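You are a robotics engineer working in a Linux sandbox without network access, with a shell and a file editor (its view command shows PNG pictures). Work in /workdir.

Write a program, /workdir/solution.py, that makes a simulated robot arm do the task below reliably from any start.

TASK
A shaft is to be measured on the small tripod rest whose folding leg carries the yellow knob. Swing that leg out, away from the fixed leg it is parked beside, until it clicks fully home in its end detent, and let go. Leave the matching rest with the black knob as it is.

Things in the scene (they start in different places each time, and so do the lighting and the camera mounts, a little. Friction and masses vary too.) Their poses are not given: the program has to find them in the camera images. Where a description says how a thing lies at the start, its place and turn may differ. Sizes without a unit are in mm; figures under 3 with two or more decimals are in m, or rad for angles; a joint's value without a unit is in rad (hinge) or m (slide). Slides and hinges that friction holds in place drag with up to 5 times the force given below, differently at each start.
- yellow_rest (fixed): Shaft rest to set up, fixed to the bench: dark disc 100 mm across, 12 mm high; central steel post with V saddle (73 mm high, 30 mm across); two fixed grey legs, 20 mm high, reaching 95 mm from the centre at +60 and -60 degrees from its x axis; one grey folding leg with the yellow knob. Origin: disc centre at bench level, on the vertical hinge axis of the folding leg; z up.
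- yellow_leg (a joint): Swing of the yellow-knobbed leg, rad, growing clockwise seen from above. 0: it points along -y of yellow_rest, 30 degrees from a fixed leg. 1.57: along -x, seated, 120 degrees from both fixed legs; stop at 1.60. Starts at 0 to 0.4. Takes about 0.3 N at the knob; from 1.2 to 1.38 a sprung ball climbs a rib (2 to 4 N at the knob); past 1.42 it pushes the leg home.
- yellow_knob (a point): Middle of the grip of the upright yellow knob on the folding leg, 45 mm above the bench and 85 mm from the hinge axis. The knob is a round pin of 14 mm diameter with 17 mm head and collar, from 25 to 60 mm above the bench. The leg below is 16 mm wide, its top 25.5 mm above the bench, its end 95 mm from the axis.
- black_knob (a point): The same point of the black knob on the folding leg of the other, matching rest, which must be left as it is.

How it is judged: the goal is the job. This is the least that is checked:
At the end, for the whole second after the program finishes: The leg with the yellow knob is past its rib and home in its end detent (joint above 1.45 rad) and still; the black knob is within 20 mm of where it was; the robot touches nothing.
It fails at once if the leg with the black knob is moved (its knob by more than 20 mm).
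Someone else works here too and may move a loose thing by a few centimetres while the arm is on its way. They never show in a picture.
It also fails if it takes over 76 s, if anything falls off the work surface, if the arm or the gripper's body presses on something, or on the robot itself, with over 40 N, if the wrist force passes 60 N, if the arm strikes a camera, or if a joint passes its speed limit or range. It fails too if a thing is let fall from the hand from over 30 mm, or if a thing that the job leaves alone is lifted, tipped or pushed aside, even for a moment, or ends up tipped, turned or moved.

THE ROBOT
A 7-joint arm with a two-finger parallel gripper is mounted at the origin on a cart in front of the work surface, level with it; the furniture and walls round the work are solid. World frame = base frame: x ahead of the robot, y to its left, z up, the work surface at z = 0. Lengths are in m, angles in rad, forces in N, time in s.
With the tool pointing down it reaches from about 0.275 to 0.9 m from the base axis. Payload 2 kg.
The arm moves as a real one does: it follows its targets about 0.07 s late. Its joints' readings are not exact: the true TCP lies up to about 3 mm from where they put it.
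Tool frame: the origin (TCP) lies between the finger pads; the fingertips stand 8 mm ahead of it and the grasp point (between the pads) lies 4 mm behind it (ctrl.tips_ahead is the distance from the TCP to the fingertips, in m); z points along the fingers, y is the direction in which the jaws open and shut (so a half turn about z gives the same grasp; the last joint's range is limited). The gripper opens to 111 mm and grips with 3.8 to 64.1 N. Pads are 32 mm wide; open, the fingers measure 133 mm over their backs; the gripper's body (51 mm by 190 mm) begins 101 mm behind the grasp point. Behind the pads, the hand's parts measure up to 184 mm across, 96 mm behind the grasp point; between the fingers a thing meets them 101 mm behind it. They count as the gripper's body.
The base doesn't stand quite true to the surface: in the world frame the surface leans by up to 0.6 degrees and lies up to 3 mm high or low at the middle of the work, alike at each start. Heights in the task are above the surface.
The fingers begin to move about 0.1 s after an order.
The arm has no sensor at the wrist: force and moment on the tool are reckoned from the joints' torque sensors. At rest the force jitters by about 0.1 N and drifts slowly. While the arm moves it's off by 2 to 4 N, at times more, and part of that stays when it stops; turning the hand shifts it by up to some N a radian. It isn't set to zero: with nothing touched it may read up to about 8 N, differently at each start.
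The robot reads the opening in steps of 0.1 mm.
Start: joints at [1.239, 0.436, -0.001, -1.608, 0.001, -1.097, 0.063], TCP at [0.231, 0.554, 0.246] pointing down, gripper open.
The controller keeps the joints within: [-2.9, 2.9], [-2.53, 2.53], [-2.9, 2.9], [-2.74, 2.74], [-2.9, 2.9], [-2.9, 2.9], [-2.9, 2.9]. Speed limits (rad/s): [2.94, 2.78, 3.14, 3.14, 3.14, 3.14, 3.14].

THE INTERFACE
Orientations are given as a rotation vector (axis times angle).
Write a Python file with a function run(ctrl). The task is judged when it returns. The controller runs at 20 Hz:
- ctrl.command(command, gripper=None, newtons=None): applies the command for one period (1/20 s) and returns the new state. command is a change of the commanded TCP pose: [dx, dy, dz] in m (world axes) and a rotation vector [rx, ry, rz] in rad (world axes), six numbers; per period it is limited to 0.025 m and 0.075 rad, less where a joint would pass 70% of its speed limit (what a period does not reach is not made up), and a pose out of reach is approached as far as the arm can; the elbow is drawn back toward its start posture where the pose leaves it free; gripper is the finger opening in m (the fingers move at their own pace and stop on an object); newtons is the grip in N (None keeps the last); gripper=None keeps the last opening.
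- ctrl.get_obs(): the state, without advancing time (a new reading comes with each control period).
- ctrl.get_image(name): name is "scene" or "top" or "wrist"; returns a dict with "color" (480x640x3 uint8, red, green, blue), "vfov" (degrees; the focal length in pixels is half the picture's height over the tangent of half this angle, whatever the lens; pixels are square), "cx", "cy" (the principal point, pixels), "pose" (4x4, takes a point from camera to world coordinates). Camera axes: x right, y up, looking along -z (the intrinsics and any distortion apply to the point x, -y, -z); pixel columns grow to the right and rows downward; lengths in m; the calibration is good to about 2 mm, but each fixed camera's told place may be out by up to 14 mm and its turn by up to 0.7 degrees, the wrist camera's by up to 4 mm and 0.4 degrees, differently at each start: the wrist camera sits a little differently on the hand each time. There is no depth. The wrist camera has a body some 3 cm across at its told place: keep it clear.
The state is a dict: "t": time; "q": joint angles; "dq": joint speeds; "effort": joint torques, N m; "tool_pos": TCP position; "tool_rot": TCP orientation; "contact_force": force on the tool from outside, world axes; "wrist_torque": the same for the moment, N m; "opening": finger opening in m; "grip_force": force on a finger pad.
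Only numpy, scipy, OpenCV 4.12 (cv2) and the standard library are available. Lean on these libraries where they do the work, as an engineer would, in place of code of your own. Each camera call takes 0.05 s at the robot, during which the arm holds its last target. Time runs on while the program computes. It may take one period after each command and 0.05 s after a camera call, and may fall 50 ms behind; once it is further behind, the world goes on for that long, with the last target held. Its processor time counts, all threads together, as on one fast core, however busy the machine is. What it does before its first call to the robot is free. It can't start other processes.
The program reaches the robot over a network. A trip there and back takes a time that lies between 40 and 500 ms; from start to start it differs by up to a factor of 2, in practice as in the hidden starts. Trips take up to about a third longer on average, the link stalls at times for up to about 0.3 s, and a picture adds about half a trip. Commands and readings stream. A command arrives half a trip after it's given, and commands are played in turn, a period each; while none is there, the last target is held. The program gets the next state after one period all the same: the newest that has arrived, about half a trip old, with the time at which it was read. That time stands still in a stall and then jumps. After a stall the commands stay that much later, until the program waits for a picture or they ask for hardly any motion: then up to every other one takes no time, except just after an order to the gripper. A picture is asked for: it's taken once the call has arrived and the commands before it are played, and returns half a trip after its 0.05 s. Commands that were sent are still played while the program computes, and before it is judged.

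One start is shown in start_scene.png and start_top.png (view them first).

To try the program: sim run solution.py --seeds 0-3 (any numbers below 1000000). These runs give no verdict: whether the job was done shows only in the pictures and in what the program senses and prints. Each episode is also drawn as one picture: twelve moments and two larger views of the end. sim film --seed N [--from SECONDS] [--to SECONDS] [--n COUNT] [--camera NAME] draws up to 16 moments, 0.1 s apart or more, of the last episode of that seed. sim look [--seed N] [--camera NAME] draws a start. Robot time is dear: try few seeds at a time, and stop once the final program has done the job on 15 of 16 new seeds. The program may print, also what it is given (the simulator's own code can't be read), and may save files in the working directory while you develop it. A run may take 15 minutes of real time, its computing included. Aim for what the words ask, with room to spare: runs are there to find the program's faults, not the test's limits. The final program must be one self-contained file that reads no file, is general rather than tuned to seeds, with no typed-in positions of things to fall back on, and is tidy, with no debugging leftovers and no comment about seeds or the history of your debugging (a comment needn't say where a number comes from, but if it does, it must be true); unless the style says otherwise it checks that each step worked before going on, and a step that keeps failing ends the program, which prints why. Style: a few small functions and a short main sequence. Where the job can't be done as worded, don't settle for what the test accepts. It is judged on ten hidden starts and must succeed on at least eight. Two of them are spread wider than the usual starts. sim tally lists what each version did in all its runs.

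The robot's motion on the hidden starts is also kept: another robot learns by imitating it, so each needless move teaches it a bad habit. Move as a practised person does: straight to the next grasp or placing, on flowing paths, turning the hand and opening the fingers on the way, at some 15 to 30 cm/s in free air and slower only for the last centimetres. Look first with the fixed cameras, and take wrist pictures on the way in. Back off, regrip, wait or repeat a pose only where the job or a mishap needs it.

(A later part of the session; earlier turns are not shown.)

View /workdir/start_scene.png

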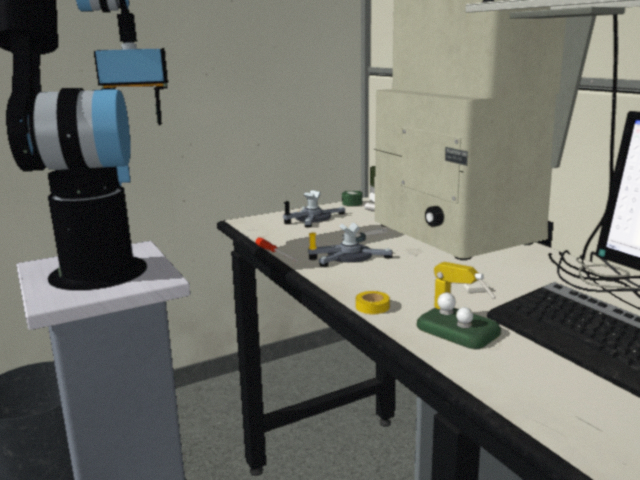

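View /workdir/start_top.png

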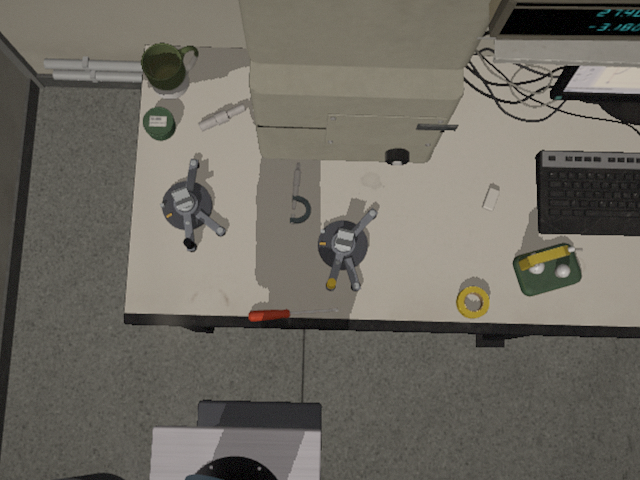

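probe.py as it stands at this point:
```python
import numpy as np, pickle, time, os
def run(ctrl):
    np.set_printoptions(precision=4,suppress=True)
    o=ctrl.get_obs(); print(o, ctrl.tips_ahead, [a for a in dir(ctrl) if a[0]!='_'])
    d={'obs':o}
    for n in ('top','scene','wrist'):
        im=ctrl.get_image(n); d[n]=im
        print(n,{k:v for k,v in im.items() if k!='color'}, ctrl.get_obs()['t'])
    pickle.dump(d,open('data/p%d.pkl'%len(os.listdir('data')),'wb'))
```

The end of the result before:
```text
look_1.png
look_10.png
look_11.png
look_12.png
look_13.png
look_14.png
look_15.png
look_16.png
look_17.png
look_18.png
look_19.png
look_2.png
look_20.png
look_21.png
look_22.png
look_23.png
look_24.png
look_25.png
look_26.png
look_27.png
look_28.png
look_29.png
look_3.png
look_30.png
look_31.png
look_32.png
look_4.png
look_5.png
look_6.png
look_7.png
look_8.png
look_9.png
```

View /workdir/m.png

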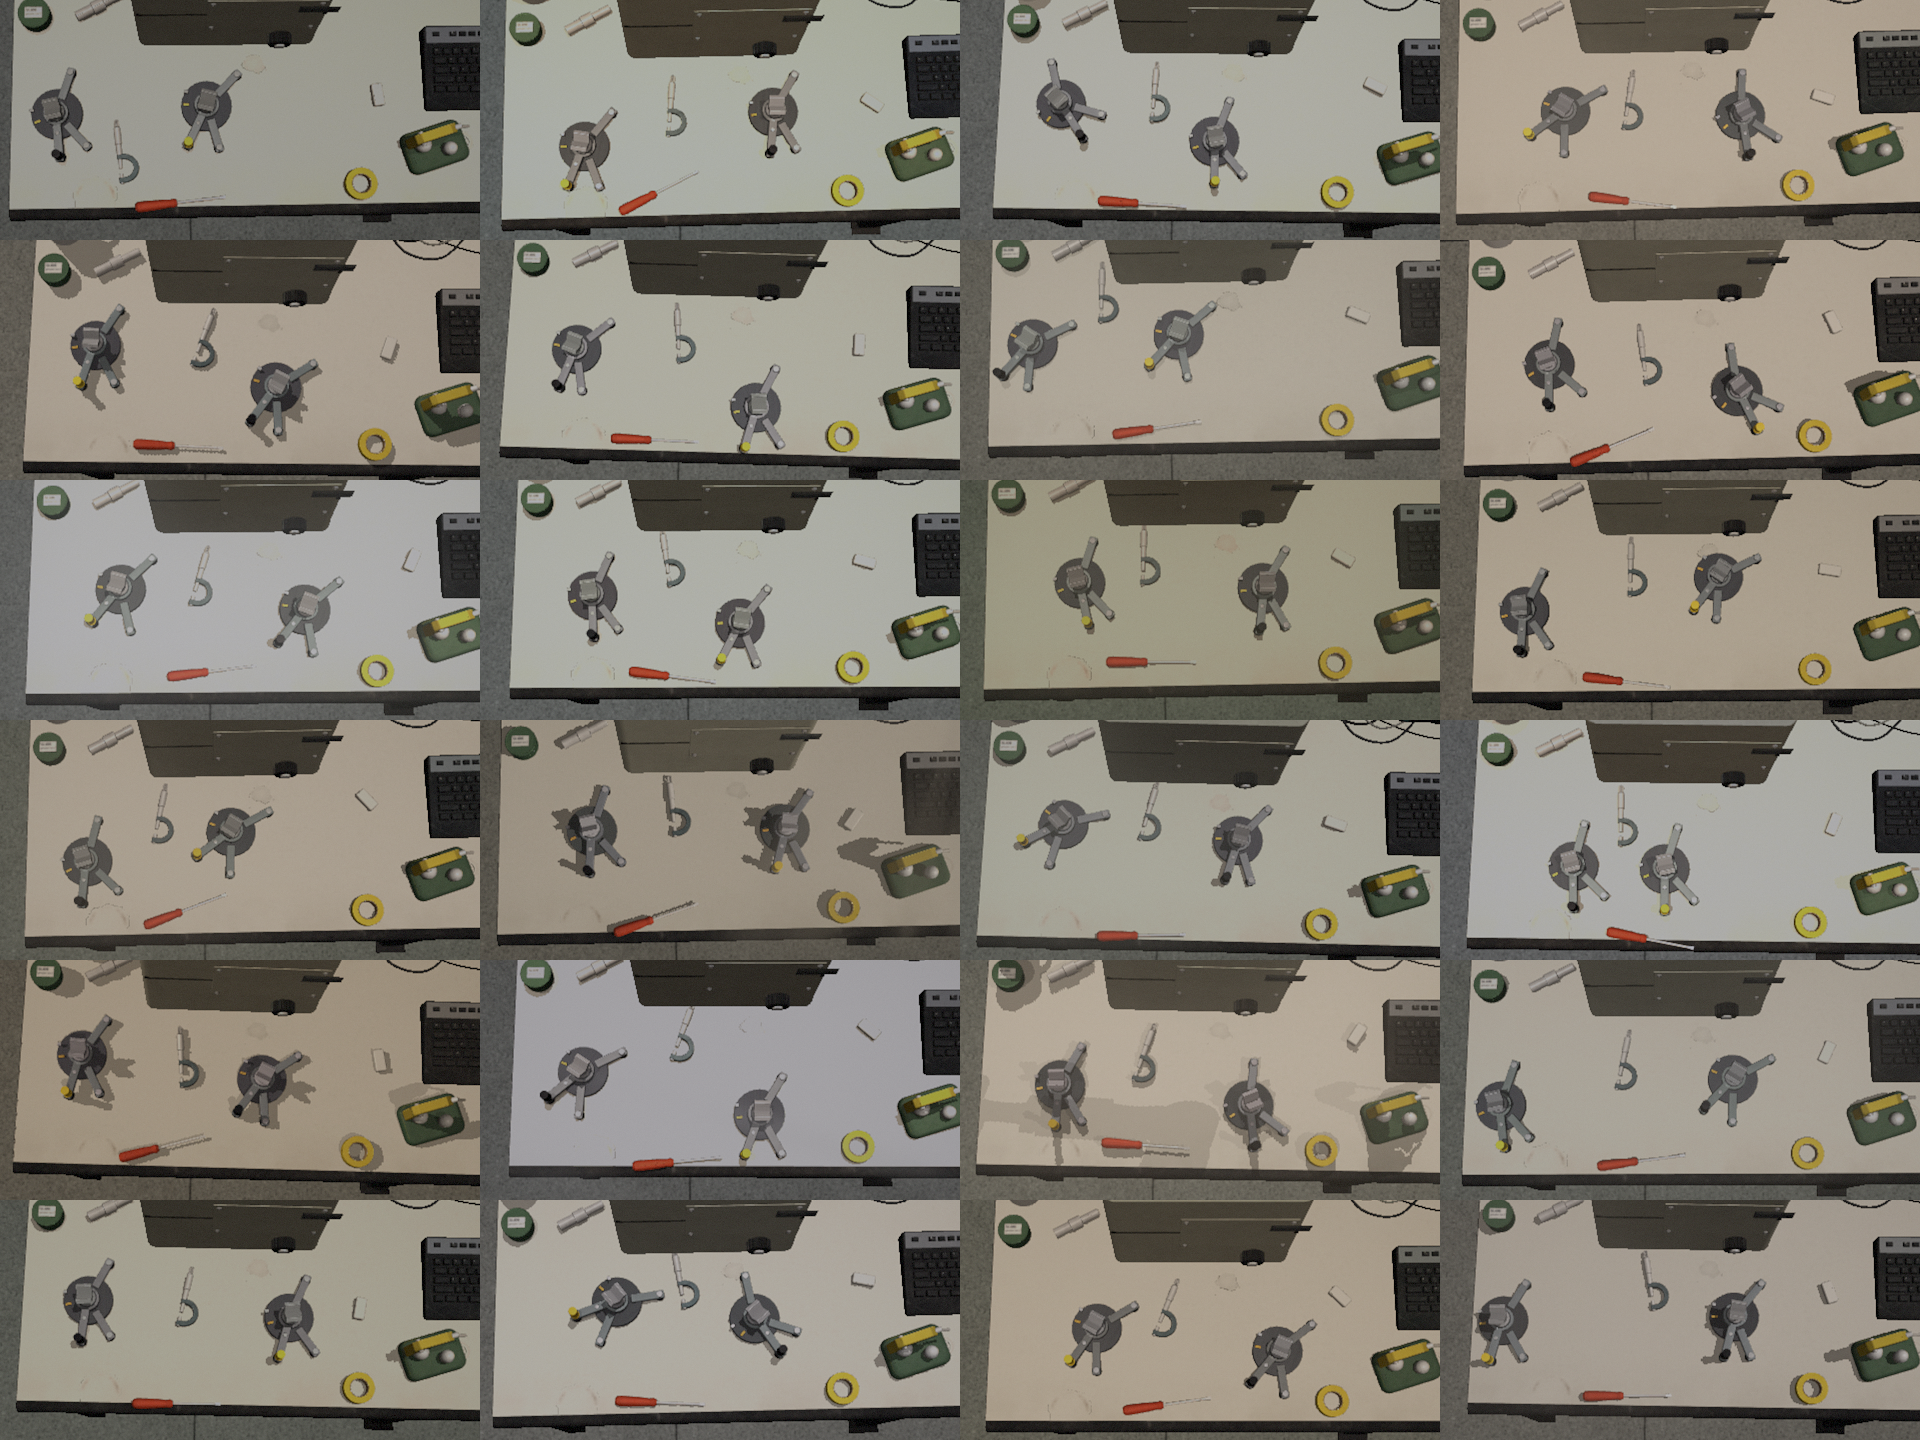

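```bash
cd /workdir; cat > common.py <<'E'
import cv2, numpy as np
from scipy.ndimage import map_coordinates
def focal(im): return im['color'].shape[0]/2/np.tan(np.radians(im['vfov'])/2)
def project(im,p):
    T=im['pose']; c=(p-T[:3,3])@T[:3,:3]; f=focal(im)
    return np.stack([im['cx']-f*c[...,0]/c[...,2], im['cy']+f*c[...,1]/c[...,2]],-1)
def on_plane(im,px,z):
    T=im['pose']; f=focal(im)
    r=T[:3,:3]@[(px[0]-im['cx'])/f,-(px[1]-im['cy'])/f,-1]
    return T[:3,3]+r*(z-T[2,3])/r[2]
def unit(a): return np.stack([np.cos(a),np.sin(a),np.zeros_like(a)],-1)
def sample(img,px): return map_coordinates(img,[px[...,1],px[...,0]],order=1,mode='nearest')
def yellow_blobs(im):
    hsv=cv2.cvtColor(im['color'],cv2.COLOR_RGB2HSV)
    m=cv2.inRange(hsv,(17,130,60),(38,255,255))
    n,lab,st,cen=cv2.connectedComponentsWithStats(m)
    out=[]
    for s,c in zip(st[1:],cen[1:]):
        p=on_plane(im,c,0.052); mm=np.linalg.norm(p-im['pose'][:3,3])/focal(im)
        if s[4]*mm**2>60e-6 and max(s[2:4])*mm<0.04: out.append((p,s[4]*mm**2*1e6))
    return out
def coarse(im):
    g=np.log(cv2.cvtColor(im['color'],cv2.COLOR_RGB2GRAY).astype(np.float32)+10)
    ring=unit(np.linspace(0,2*np.pi,48,endpoint=False)); res=[]
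    for p,a in yellow_blobs(im):
        ang=np.arange(0,2*np.pi,0.03)
        c=np.concatenate([[p[0],p[1],0.012]-r*unit(ang) for r in (0.081,0.085,0.089)])
        d=sample(g,project(im,c[:,None]+0.056*ring))-sample(g,project(im,c[:,None]+0.045*ring))
        s=np.clip(d,-.4,.4).mean(1); k=s.argmax(); res.append((s[k],c[k],p,a))
    return sorted(res,key=lambda r:-r[0])
E
cat > t1.py <<'E'
from common import *
import pickle
np.set_printoptions(precision=3,suppress=True)
d=pickle.load(open('data/p0.pkl','rb')); im=d['top']
for px in [(258,142),(428,142),(130,305),(395,143)]: print(on_plane(im,px,0))
for px in [(245,80),(455,78)]: print([on_plane(im,px,z) for z in (.25,.3,.35)])
for i in list(range(1,7))+list(range(9,33)):
    im['color']=cv2.imread(f'pics/look_{i}.png')[...,::-1].copy()
    print(i,[(round(float(s),2),c[:2],int(np.degrees(np.arctan2(*(c-p)[1::-1]))),int(a)) for s,c,p,a in coarse(im)])
E
python3 t1.py
```

```text
[ 0.719 -0.011  0.   ]
[ 0.706 -0.363  0.   ]
[0.388 0.251 0.   ]
[ 0.706 -0.295  0.   ]
[array([ 0.749, -0.014,  0.25 ]), array([ 0.728, -0.019,  0.3  ]), array([ 0.707, -0.025,  0.35 ])]
[array([ 0.739, -0.377,  0.25 ]), array([ 0.718, -0.366,  0.3  ]), array([ 0.697, -0.356,  0.35 ])]
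1 [(0.33, array([ 0.489, -0.297]), 45, 349)]
2 [(0.34, array([ 0.511, -0.009]), -51, 315)]
3 [(0.35, array([ 0.576, -0.362]), -21, 329)]
4 [(0.35, array([0.541, 0.096]), -33, 331)]
5 [(0.34, array([ 0.506, -0.234]), -39, 281)]
6 [(0.34, array([0.583, 0.028]), -20, 218)]
9 [(0.33, array([ 0.573, -0.125]), -23, 304), (0.1, array([0.563, 0.126]), -78, 61)]
10 [(0.34, array([0.498, 0.077]), -21, 333), (0.12, array([ 0.465, -0.611]), -88, 237)]
11 [(0.35, array([ 0.496, -0.223]), -4, 277)]
12 [(0.35, array([0.571, 0.042]), -51, 332)]
13 [(0.34, array([0.584, 0.099]), -16, 372), (0.17, array([ 0.422, -0.258]), -154, 61), (0.13, array([0.505, 0.082]), -143, 68)]
14 [(0.35, array([ 0.441, -0.262]), -20, 264)]
15 [(0.33, array([ 0.596, -0.151]), -42, 284)]
16 [(0.34, array([ 0.477, -0.305]), 22, 335), (0.13, array([0.461, 0.031]), -130, 63), (0.11, array([ 0.515, -0.322]), -33, 64)]
17 [(0.34, array([0.578, 0.047]), -42, 71)]
18 [(0.34, array([ 0.493, -0.227]), -27, 281)]
19 [(0.34, array([0.588, 0.049]), 12, 290)]
20 [(0.34, array([ 0.586, -0.272]), -39, 319), (0.11, array([0.557, 0.072]), -63, 64), (0.11, array([ 0.552, -0.306]), -123, 63)]
21 [(0.35, array([ 0.563, -0.176]), -52, 294)]
22 [(0.31, array([ 0.564, -0.323]), -13, 230)]
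23 [(0.34, array([0.589, 0.082]), -63, 247)]
24 [(0.35, array([ 0.486, -0.162]), -2, 265), (0.12, array([ 0.436, -0.618]), -90, 269)]
25 [(0.35, array([0.61 , 0.123]), -16, 368), (0.16, array([0.563, 0.081]), -112, 61), (0.15, array([ 0.493, -0.267]), -130, 61)]
26 [(0.33, array([ 0.472, -0.271]), -23, 273)]
27 [(0.33, array([0.543, 0.086]), -6, 291)]
28 [(0.34, array([0.507, 0.168]), 7, 365)]
29 [(0.34, array([ 0.545, -0.294]), -18, 289), (0.13, array([0.503, 0.101]), -150, 61)]
30 [(0.34, array([0.587, 0.014]), -71, 355)]
31 [(0.35, array([0.531, 0.017]), -35, 340)]
32 [(0.34, array([0.56 , 0.165]), -13, 368), (0.08, array([ 0.484, -0.317]), -135, 69)]
```

```bash
cd /workdir; cat > t2.py <<'E'
from common import *
import pickle
np.set_printoptions(precision=3,suppress=True)
for k in (0,1):
    d=pickle.load(open(f'data/p{k}.pkl','rb'))
    cv2.imwrite(f's{k}.png',np.hstack([cv2.resize(d['scene']['color'][40:300,330:590,::-1],None,fx=3,fy=3),cv2.resize(d['top']['color'][0:260,220:480,::-1],None,fx=3,fy=3)]))
    print([(r[1],r[2]) for r in coarse(d['top'])])
d=pickle.load(open('data/p0.pkl','rb'))
print(on_plane(d['scene'],(370,223),0),on_plane(d['scene'],(457,262),0))
# register the look pictures to the calibrated one
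ref=d['top']; sift=cv2.SIFT_create(contrastThreshold=0.01)
g=lambda c: cv2.createCLAHE(2).apply(cv2.cvtColor(c,cv2.COLOR_RGB2GRAY))
mask=np.zeros((480,640),np.uint8); mask[20:320,120:240]=255; mask[150:320,120:240]=0; mask[110:310,500:]=255; mask[120:145,250:430]=255
k0,d0=sift.detectAndCompute(g(ref['color']),mask)
for i in list(range(1,7))+list(range(9,33)):
    c=cv2.imread(f'pics/look_{i}.png')[...,::-1].copy()
    k1,d1=sift.detectAndCompute(g(c),None)
    m=[a for a,b in cv2.BFMatcher().knnMatch(d0,d1,2) if a.distance<.8*b.distance]
    A,inl=cv2.estimateAffinePartial2D(np.float32([k1[a.trainIdx].pt for a in m]),np.float32([k0[a.queryIdx].pt for a in m]),ransacReprojThreshold=2)
    im=dict(ref,color=cv2.warpAffine(c,A,(640,480)))
    s,cc,p,a=coarse(im)[0]; print(i,inl.sum(),cc[:2],int(np.degrees(np.arctan2(*(p-cc)[1::-1]))%360))
E
python3 t2.py
```

View /workdir/s0.png

```text
[(array([ 0.511, -0.009,  0.012]), array([0.46 , 0.054, 0.052]))]
[(array([ 0.461, -0.29 ,  0.012]), array([ 0.401, -0.35 ,  0.052]))]
[0.696 0.009 0.   ] [ 0.701 -0.337  0.   ]
1 55 [ 0.481 -0.309] 225
2 194 [ 0.511 -0.009] 128
3 56 [ 0.581 -0.354] 158
4 69 [0.568 0.08 ] 146
5 65 [ 0.52  -0.238] 140
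6 59 [0.57  0.029] 163
9 57 [ 0.566 -0.155] 156
10 63 [0.515 0.067] 158
11 69 [ 0.511 -0.203] 178
12 69 [0.571 0.011] 125
13 61 [0.607 0.103] 163
14 59 [ 0.459 -0.272] 165
15 52 [ 0.588 -0.141] 139
16 48 [ 0.503 -0.301] 202
Traceback (most recent call last):
  File "/workdir/t2.py", line 21, in <module>
    s,cc,p,a=coarse(im)[0]; print(i,inl.sum(),cc[:2],int(np.degrees(np.arctan2(*(p-cc)[1::-1]))%360))
             ~~~~~~~~~~^^^
IndexError: list index out of range
```

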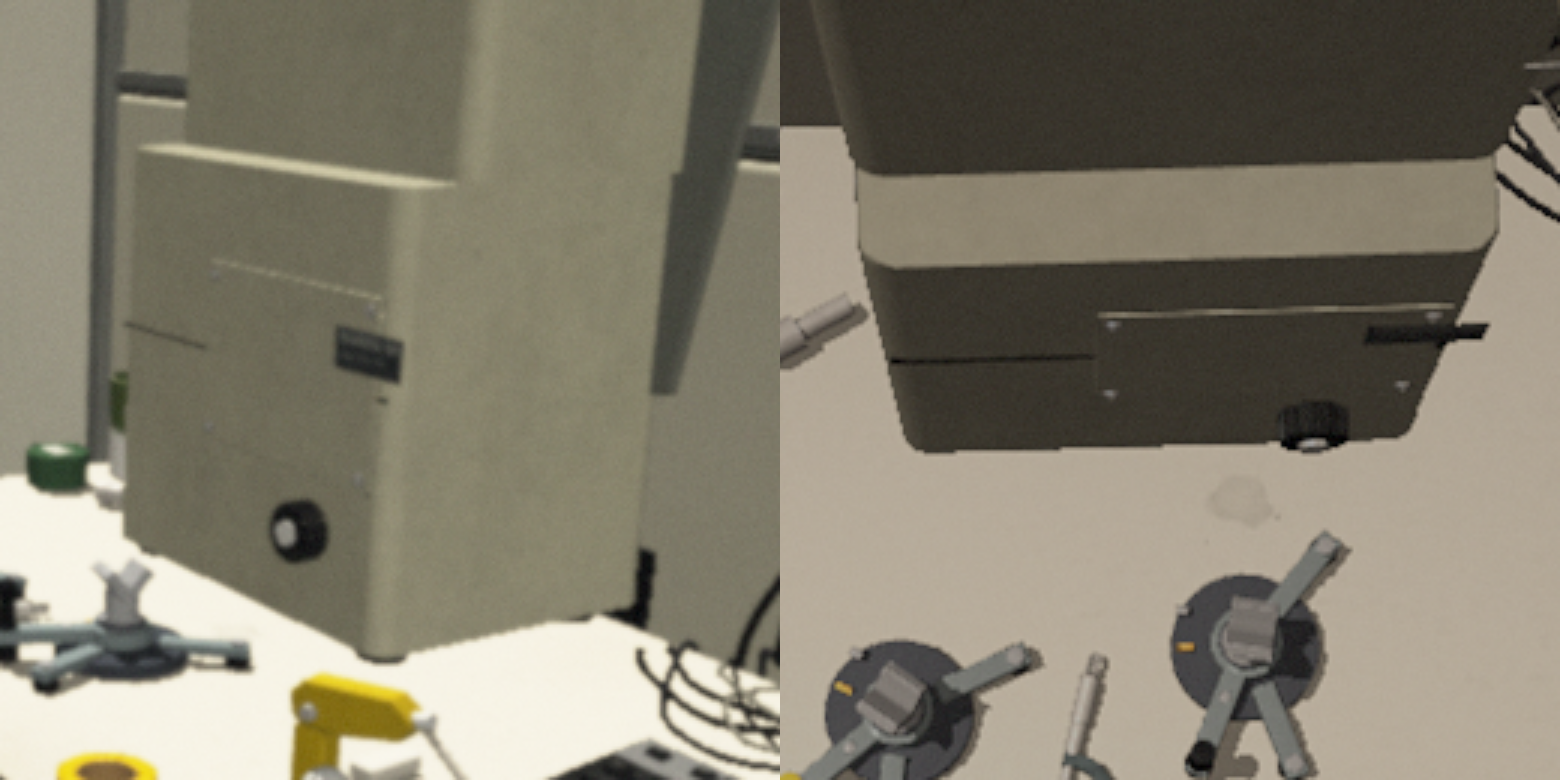

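```bash
cd /workdir; cat > probe.py <<'E'
import numpy as np, pickle, sys
from scipy.spatial.transform import Rotation as R
exec(open('/workdir/common.py').read())
def run(ctrl):
    np.set_printoptions(precision=4,suppress=True)
    o=ctrl.get_obs(); top=ctrl.get_image('top')
    s,c,k,a=coarse(top)[0]; k[2]=0.047
    r1=R.from_euler('z',1.37)*R.from_euler('y',-0.25)*R.from_euler('x',np.pi)
    p0=o['tool_pos'].copy(); r0=R.from_rotvec(o['tool_rot']); p1=k-0.085*r1.apply([0,0,1])
    n=int(np.linalg.norm(p1-p0)/0.22*20); w=(r1*r0.inv()).as_rotvec()
    t=np.linspace(0,1,n+1); s=3*t**2-2*t**3
    for ds in np.diff(s): o=ctrl.command(np.r_[(p1-p0)*ds,w*ds],gripper=0.05)
    for i in range(3): o=ctrl.command(np.zeros(6))
    w=ctrl.get_image('wrist'); o=ctrl.get_obs()
    print(p1,o['tool_pos'],o['q'],o['opening'],o['t'])
    pickle.dump(dict(top=top,wrist=w,obs=o,c=c,k=k),open('data/h_%d_%d.pkl'%(k[0]*1e3,k[1]*1e3),'wb'))
E
sim run probe.py --seeds 13,20,25,28; ls data;  python3 -c "
import cv2,numpy as np,pickle,glob
I=[pickle.load(open(f,'rb'))['wrist']['color'][...,::-1] for f in sorted(glob.glob('data/h_*'))]
cv2.imwrite('m.png',cv2.resize(np.vstack([np.hstack(I[k:k+2]) for k in (0,2)]),None,fx=1.5,fy=1.5,interpolation=cv2.INTER_CUBIC))
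"
```

View /workdir/m.png

```text
seed 13: ran (5.89 s, 0.05 s of it while the program computed)
  peaks (forces smoothed over 0.04 s; joint_speed as a share of its limit): {'wrist_N': 0.6, 'joint_speed': 0.39}
  printed:
    [ 0.5212 -0.1025  0.1294] [ 0.5215 -0.1015  0.1299] [-0.2494  0.4986 -0.0531 -1.8486  0.3687 -0.855  -1.9202] 0.05002 4.425
seed 20: ran (6.95 s, 0.05 s of it while the program computed)
  peaks (forces smoothed over 0.04 s; joint_speed as a share of its limit): {'wrist_N': 0.55, 'joint_speed': 0.44}
  printed:
    [ 0.4723 -0.354   0.1294] [ 0.4728 -0.3535  0.1299] [-0.6629  0.6355 -0.0699 -1.6005  0.2989 -1.0543 -2.2605] 0.05002 5.475
seed 25: ran (4.98 s)
  peaks (forces smoothed over 0.04 s; joint_speed as a share of its limit): {'wrist_N': 0.87, 'joint_speed': 0.44}
  printed:
    [0.4192 0.0478 0.1294] [0.4192 0.0486 0.1299] [ 0.0823  0.3271 -0.1083 -2.1512  0.463  -0.672  -1.7563] 0.05002 3.525
seed 28: ran (4.84 s)
  peaks (forces smoothed over 0.04 s; joint_speed as a share of its limit): {'wrist_N': 0.82, 'joint_speed': 0.37}
  printed:
    [0.5441 0.0626 0.1294] [0.5441 0.0633 0.1298] [ 0.0212  0.4721  0.0061 -1.8864  0.3561 -0.7578 -1.601 ] 0.05002 3.4417
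seed 13 drawn, picture: /workdir/pics/film_6_13.png
seed 20 drawn, picture: /workdir/pics/film_6_20.png
seed 25 drawn, picture: /workdir/pics/film_6_25.png
seed 28 drawn, picture: /workdir/pics/film_6_28.png
4 run
h_423_68.pkl
h_476_-333.pkl
h_525_-81.pkl
h_548_83.pkl
p0.pkl
p1.pkl
```

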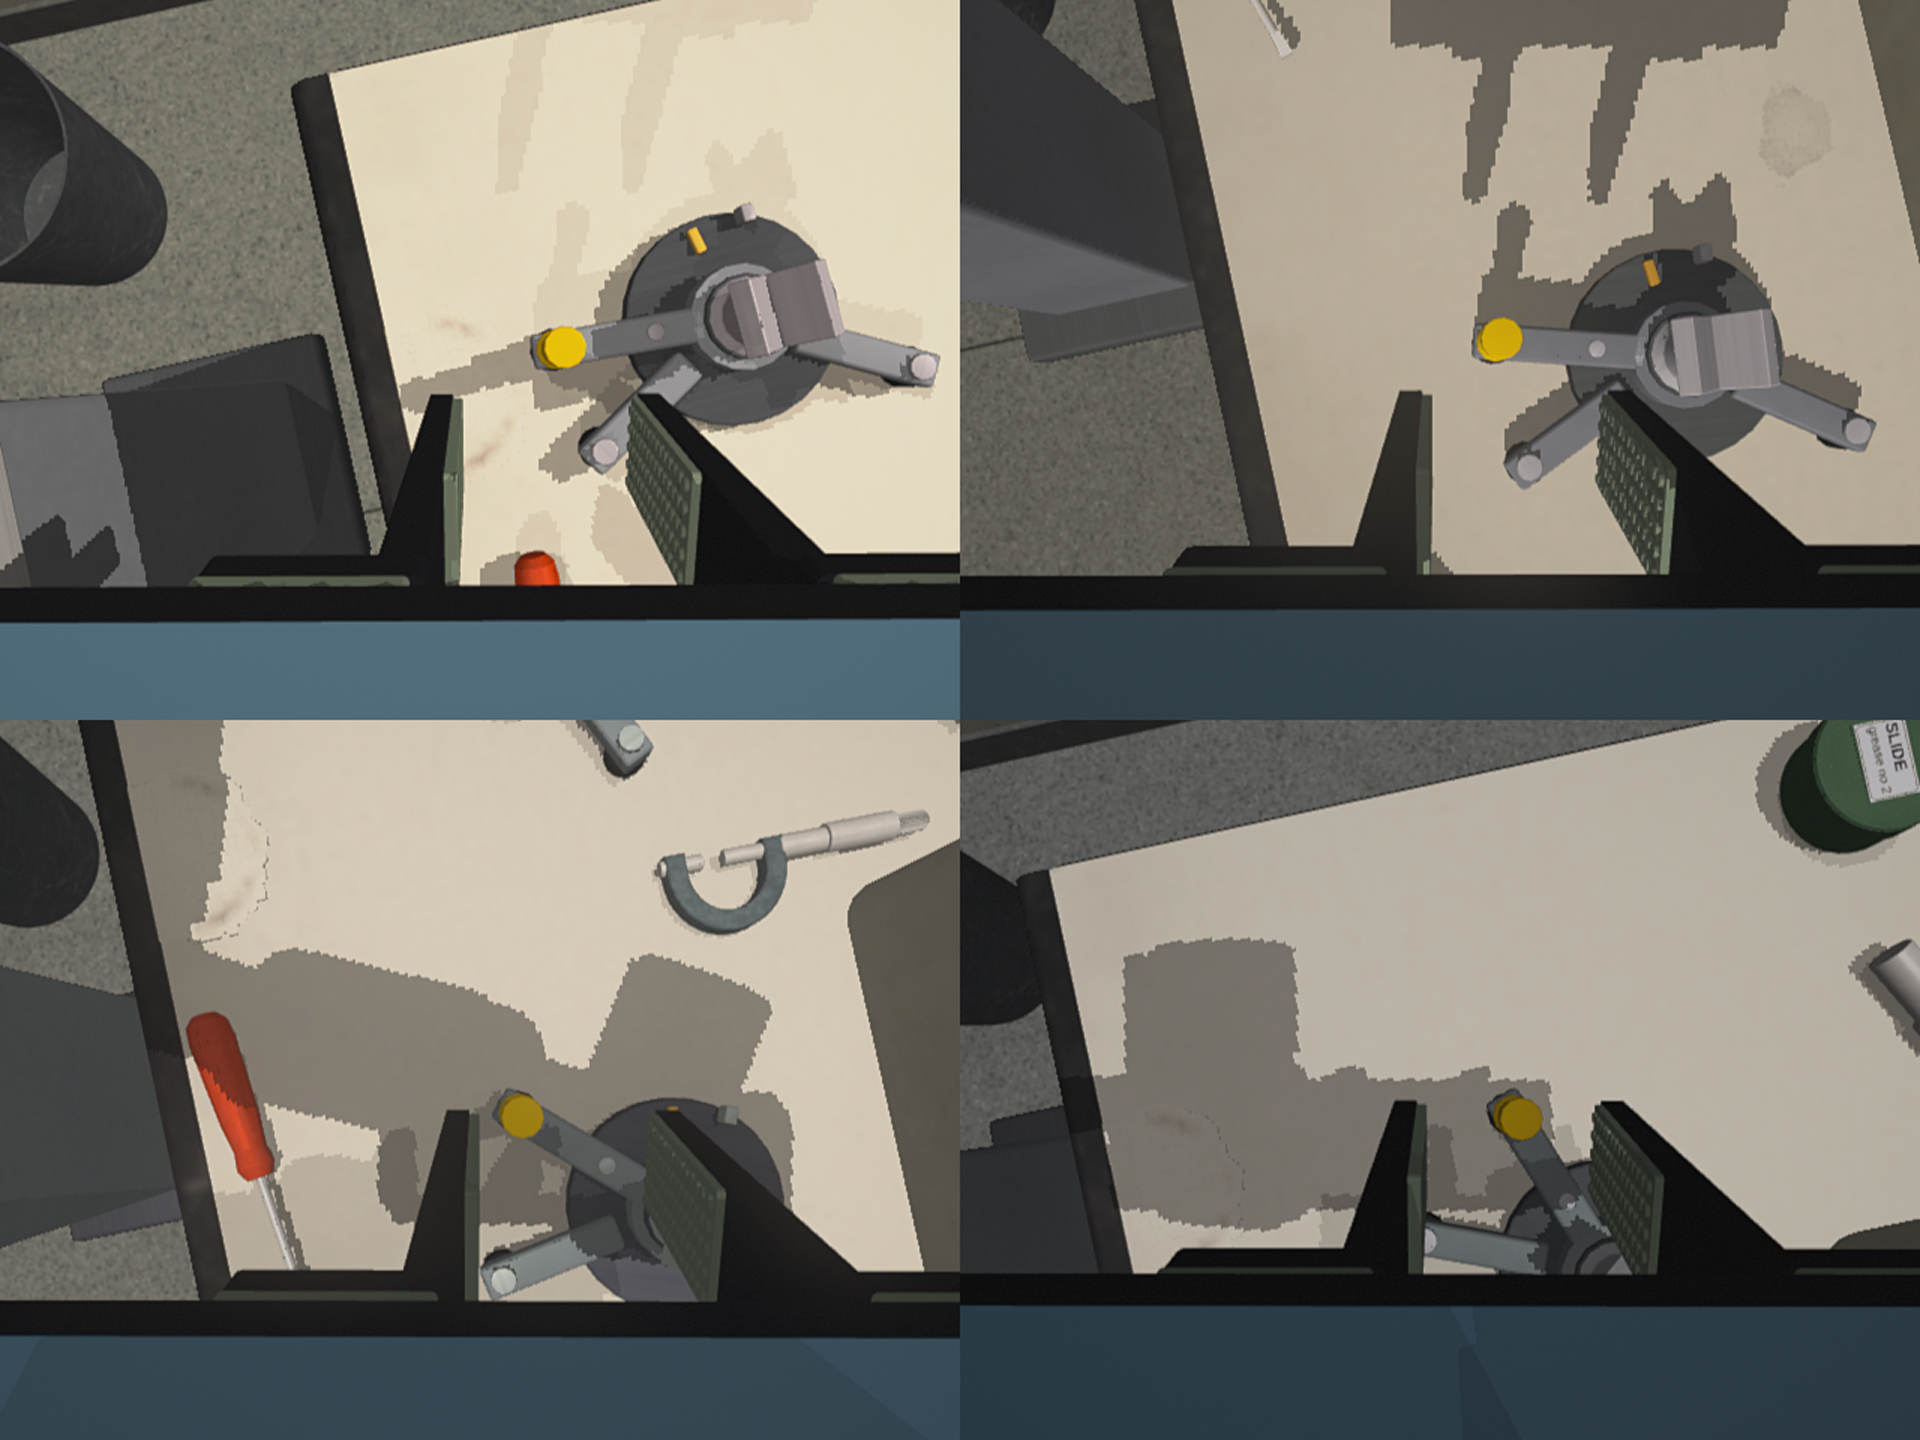

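```bash
cd /workdir; mkdir -p w; for s in $(seq 1 24); do f=$(sim look --seed $s --camera wrist | sed 's/picture: //'); mv $f w/$s.png; done; python3 -c "
import cv2,numpy as np
I=[cv2.resize(((cv2.imread(f'w/{s}.png')[240:430,100:640]/255)**.6*255).astype('uint8'),None,fx=3,fy=3,interpolation=cv2.INTER_CUBIC) for s in (1,2,3)]
cv2.imwrite('m.png',np.vstack(I))
"
```

View /workdir/m.png

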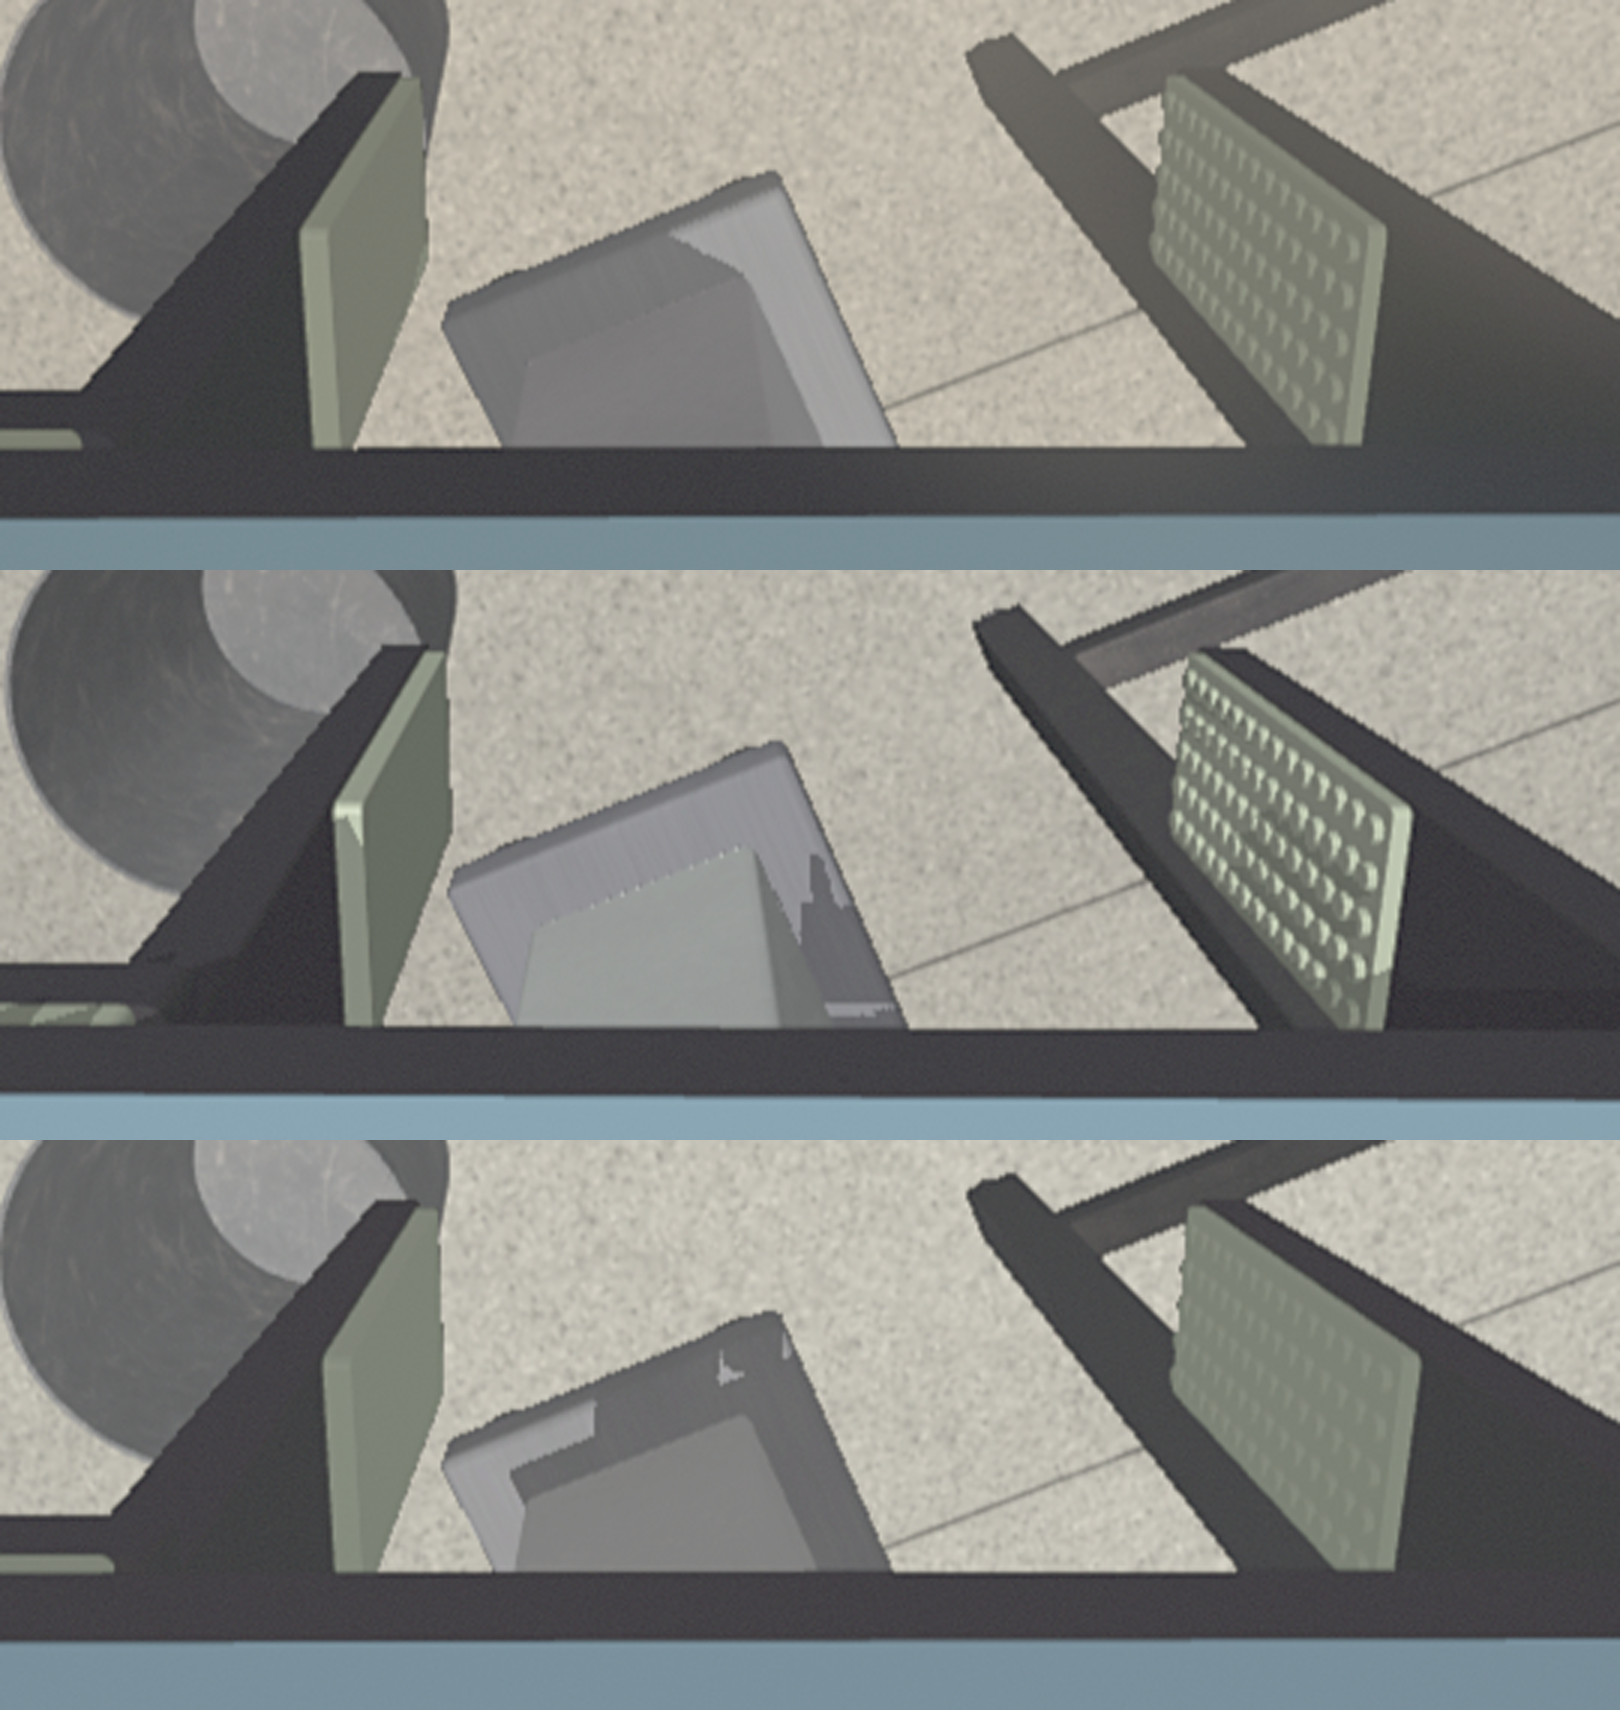

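```bash
cd /workdir; cat > t3.py <<'E'
from common import *
import pickle
from scipy.spatial.transform import Rotation as R
from scipy.optimize import least_squares
np.set_printoptions(precision=2,suppress=True)
d=pickle.load(open('data/p0.pkl','rb')); o=d['obs']; T=np.eye(4); T[:3,:3]=R.from_rotvec(o['tool_rot']).as_matrix(); T[:3,3]=o['tool_pos']
cam=dict(d['wrist']); cam['pose']=np.linalg.inv(T)@cam['pose']; print(cam['pose']*[1,1,1,1000])
def edges(g):
    y,x,zt,yo,sl=g; t=np.linspace(0,1,20)[:,None]; E=[]
    for s in (1,-1):
        for a,b,pol in (((x,s*y,zt+.004),(x,s*y,0.004),s),((x-.018,s*y,zt),(x-.003,s*y,zt),s)):
            E.append((np.array(a)+t*(np.array(b)-a),np.tile(np.array(b)-a,(20,1))*pol*1e-2))
    return np.vstack([e[0] for e in E]),np.vstack([e[1] for e in E])
def cm(dx):
    c=dict(cam); P=cam['pose'].copy(); P[:3,3]+=dx[:3]; P[:3,:3]=R.from_rotvec(dx[3:]).as_matrix()@P[:3,:3]; c['pose']=P; return c
# corner pixels by hand, first picture
for px in [(100+302/3,240+232/3),(100+1386/3,240+228/3),(100+402/3,240+76/3),(100+1185/3,240+75/3)]:
    T=cam['pose']; f=focal(cam); r=T[:3,:3]@[(px[0]-cam['cx'])/f,-(px[1]-cam['cy'])/f,-1]
    print((T[:3,3]+r*(0.016-T[0,3])/r[0])*1e3)
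G=[np.log(cv2.imread(f'w/{s}.png')[...,1].astype('f4')+10) for s in range(1,25)]
G=[cv2.GaussianBlur(g,(0,0),.8) for g in G]
g=np.array([.059,.016,-.046,0,0]); D=np.zeros((24,6))
for it,k in enumerate((14,10,5,3,3)):
    M=[]
    for I,dx in zip(G,D):
        p,t=edges(g); u=project(cm(dx),p); v=project(cm(dx),p+t)-u; n=np.c_[-v[:,1],v[:,0]]; n/=np.linalg.norm(n,axis=1)[:,None]
        off=np.arange(-k,k+.01,.125); q=u[:,None]+off[:,None]*n[:,None]
        gr=-(sample(I,q+.5*n[:,None])-sample(I,q-.5*n[:,None]))*SG if 'SG' in globals() else None
        if gr is None:
            SG=1 if n[0,0]*np.sign(u[0,0]-365)>0 else -1
            gr=-(sample(I,q+.5*n[:,None])-sample(I,q-.5*n[:,None]))*SG
        M.append((q[np.arange(len(q)),gr.argmax(1)],n))
    def res(z):
        gg=np.r_[z[:3],0,0]; DD=z[3:].reshape(24,6); p,_=edges(gg)
        return np.concatenate([((project(cm(dx),p)-q)*n).sum(1) for dx,(q,n) in zip(DD,M)]+[(DD/[.002,.002,.002,.003,.003,.003]*.3).ravel()])
    s=least_squares(res,np.r_[g[:3],D.ravel()],loss='soft_l1',f_scale=.5,x_scale=1e-3,max_nfev=12); g[:3]=s.x[:3]; D=s.x[3:].reshape(24,6)
    print(g*1e3,np.median(abs(s.fun)))
print(D*1e3,D.std(0)*1e3)
E
python3 t3.py
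sed -i 's/p1=k-0.085\*r1/p1=np.r_[(k+c)[:2]\/2,0.046]-0.095*r1/; s/,gripper=0.05//; s/data\/h_/data\/o_/' probe.py; sim run probe.py --seeds 1,13,15,20,28 | grep -v drawn;  python3 -c "
import cv2,numpy as np,pickle,glob
I=[pickle.load(open(f,'rb'))['wrist']['color'][...,::-1] for f in sorted(glob.glob('data/o_*'))]
I.append(I[0]*0)
cv2.imwrite('m.png',np.vstack([np.hstack(I[k:k+3]) for k in (0,3)]))
"
```

View /workdir/m.png

```text
[[  -0.      0.97    0.22   70.1 ]
 [   1.      0.     -0.    -22.26]
 [  -0.      0.22   -0.97 -188.52]
 [   0.      0.      0.   1000.  ]]
[ 16.   -58.29 -60.45]
[ 16.    51.54 -59.87]
[ 16.   -58.41  -4.8 ]
[16.   51.98 -4.93]
[ 59.93  13.04 -48.16   0.     0.  ] 0.2692678843081757
[ 60.01  12.89 -48.57   0.     0.  ] 0.17598842540566956
[ 60.13  12.6  -48.44   0.     0.  ] 0.14736163259079826
[ 58.12  14.55 -53.12   0.     0.  ] 0.13798517708157865
[ 58.32  14.38 -52.63   0.     0.  ] 0.1429255741503055
[[ 1.03  2.38  0.12 -1.78  1.57  0.89]
 [ 2.68 -0.72 -0.71  1.75 -1.26 -3.57]
 [-0.84 -0.6   1.25 -2.31  1.88 -0.59]
 [-1.57 -0.13 -3.49 -0.98  2.37  2.61]
 [-3.39 -1.18 -1.84  0.89  0.72 -3.38]
 [ 0.64  1.04 -1.13 -1.43  1.9  23.91]
 [-0.8   1.36  0.4   1.42  3.97  2.91]
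 [ 0.45  1.35  0.56  2.45  1.26 -3.51]
 [ 0.08 -1.41  0.84  2.49 -2.87 -0.48]
 [ 1.61  2.14 -2.43 -2.23  1.07  0.52]
 [ 2.58 -0.56 -1.7   4.92  0.96 -0.26]
 [-1.75 -0.32  2.22 -2.48  1.26 -2.59]
 [-0.04 -1.87  1.55  2.97 -1.73 -1.69]
 [ 1.22 -1.47  0.11 -2.08  1.15 -1.7 ]
 [-1.72  3.16  1.69 -1.34  6.86 -2.11]
 [ 1.29  0.57  1.39  1.75  3.97 -2.69]
 [-2.56  0.49  2.49  1.94 -0.36 -4.47]
 [ 1.79 -0.84  2.17  1.03  1.2  -4.3 ]
 [ 0.88  1.61 -0.27  0.77 -2.61 -5.94]
 [-1.01 -0.46  0.91 -1.04  4.06 -0.01]
 [-1.58  0.25  0.9   3.22 -0.31  0.76]
 [ 1.17 -0.37 -1.5   0.72 -1.75  2.47]
 [ 2.    4.23 -3.96  2.2   2.74 38.75]
 [-3.42  2.84 -1.45 -1.16 -1.03  0.99]] [1.75 1.58 1.75 2.05 2.28 9.52]
seed 1: ran (6.6 s)
  peaks (forces smoothed over 0.04 s; joint_speed as a share of its limit): {'wrist_N': 0.58, 'joint_speed': 0.47}
  printed:
    [ 0.426  -0.3431  0.138 ] [ 0.4266 -0.3425  0.1387] [-0.6554  0.5809 -0.1319 -1.6921  0.3308 -1.0364 -2.3351] 0.11114199999999999 5.1583
seed 13: ran (5.99 s)
  peaks (forces smoothed over 0.04 s; joint_speed as a share of its limit): {'wrist_N': 0.67, 'joint_speed': 0.38}
  printed:
    [ 0.5529 -0.1327  0.138 ] [ 0.5532 -0.1317  0.1386] [-0.2976  0.5392 -0.035  -1.7433  0.3379 -0.9211 -1.9137] 0.11114199999999999 4.525
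seed 15: ran (5.03 s)
  peaks (forces smoothed over 0.04 s; joint_speed as a share of its limit): {'wrist_N': 0.83, 'joint_speed': 0.37}
  printed:
    [0.5292 0.0615 0.138 ] [0.5292 0.0623 0.1384] [ 0.037   0.4432 -0.0166 -1.9114  0.3684 -0.7651 -1.6132] 0.11114199999999999 3.5917
seed 20: ran (7.01 s)
  peaks (forces smoothed over 0.04 s; joint_speed as a share of its limit): {'wrist_N': 0.56, 'joint_speed': 0.41}
  printed:
    [ 0.5132 -0.3662  0.138 ] [ 0.5136 -0.3656  0.1386] [-0.6625  0.6742 -0.0319 -1.4923  0.2702 -1.1105 -2.1967] 0.11114199999999999 5.5333
seed 28: ran (5.04 s)
  peaks (forces smoothed over 0.04 s; joint_speed as a share of its limit): {'wrist_N': 0.78, 'joint_speed': 0.36}
  printed:
    [0.5586 0.0225 0.138 ] [0.5587 0.0239 0.1383] [-0.0437  0.4865 -0.0049 -1.8336  0.3481 -0.814  -1.6594] 0.11114199999999999 3.6417
5 run
```

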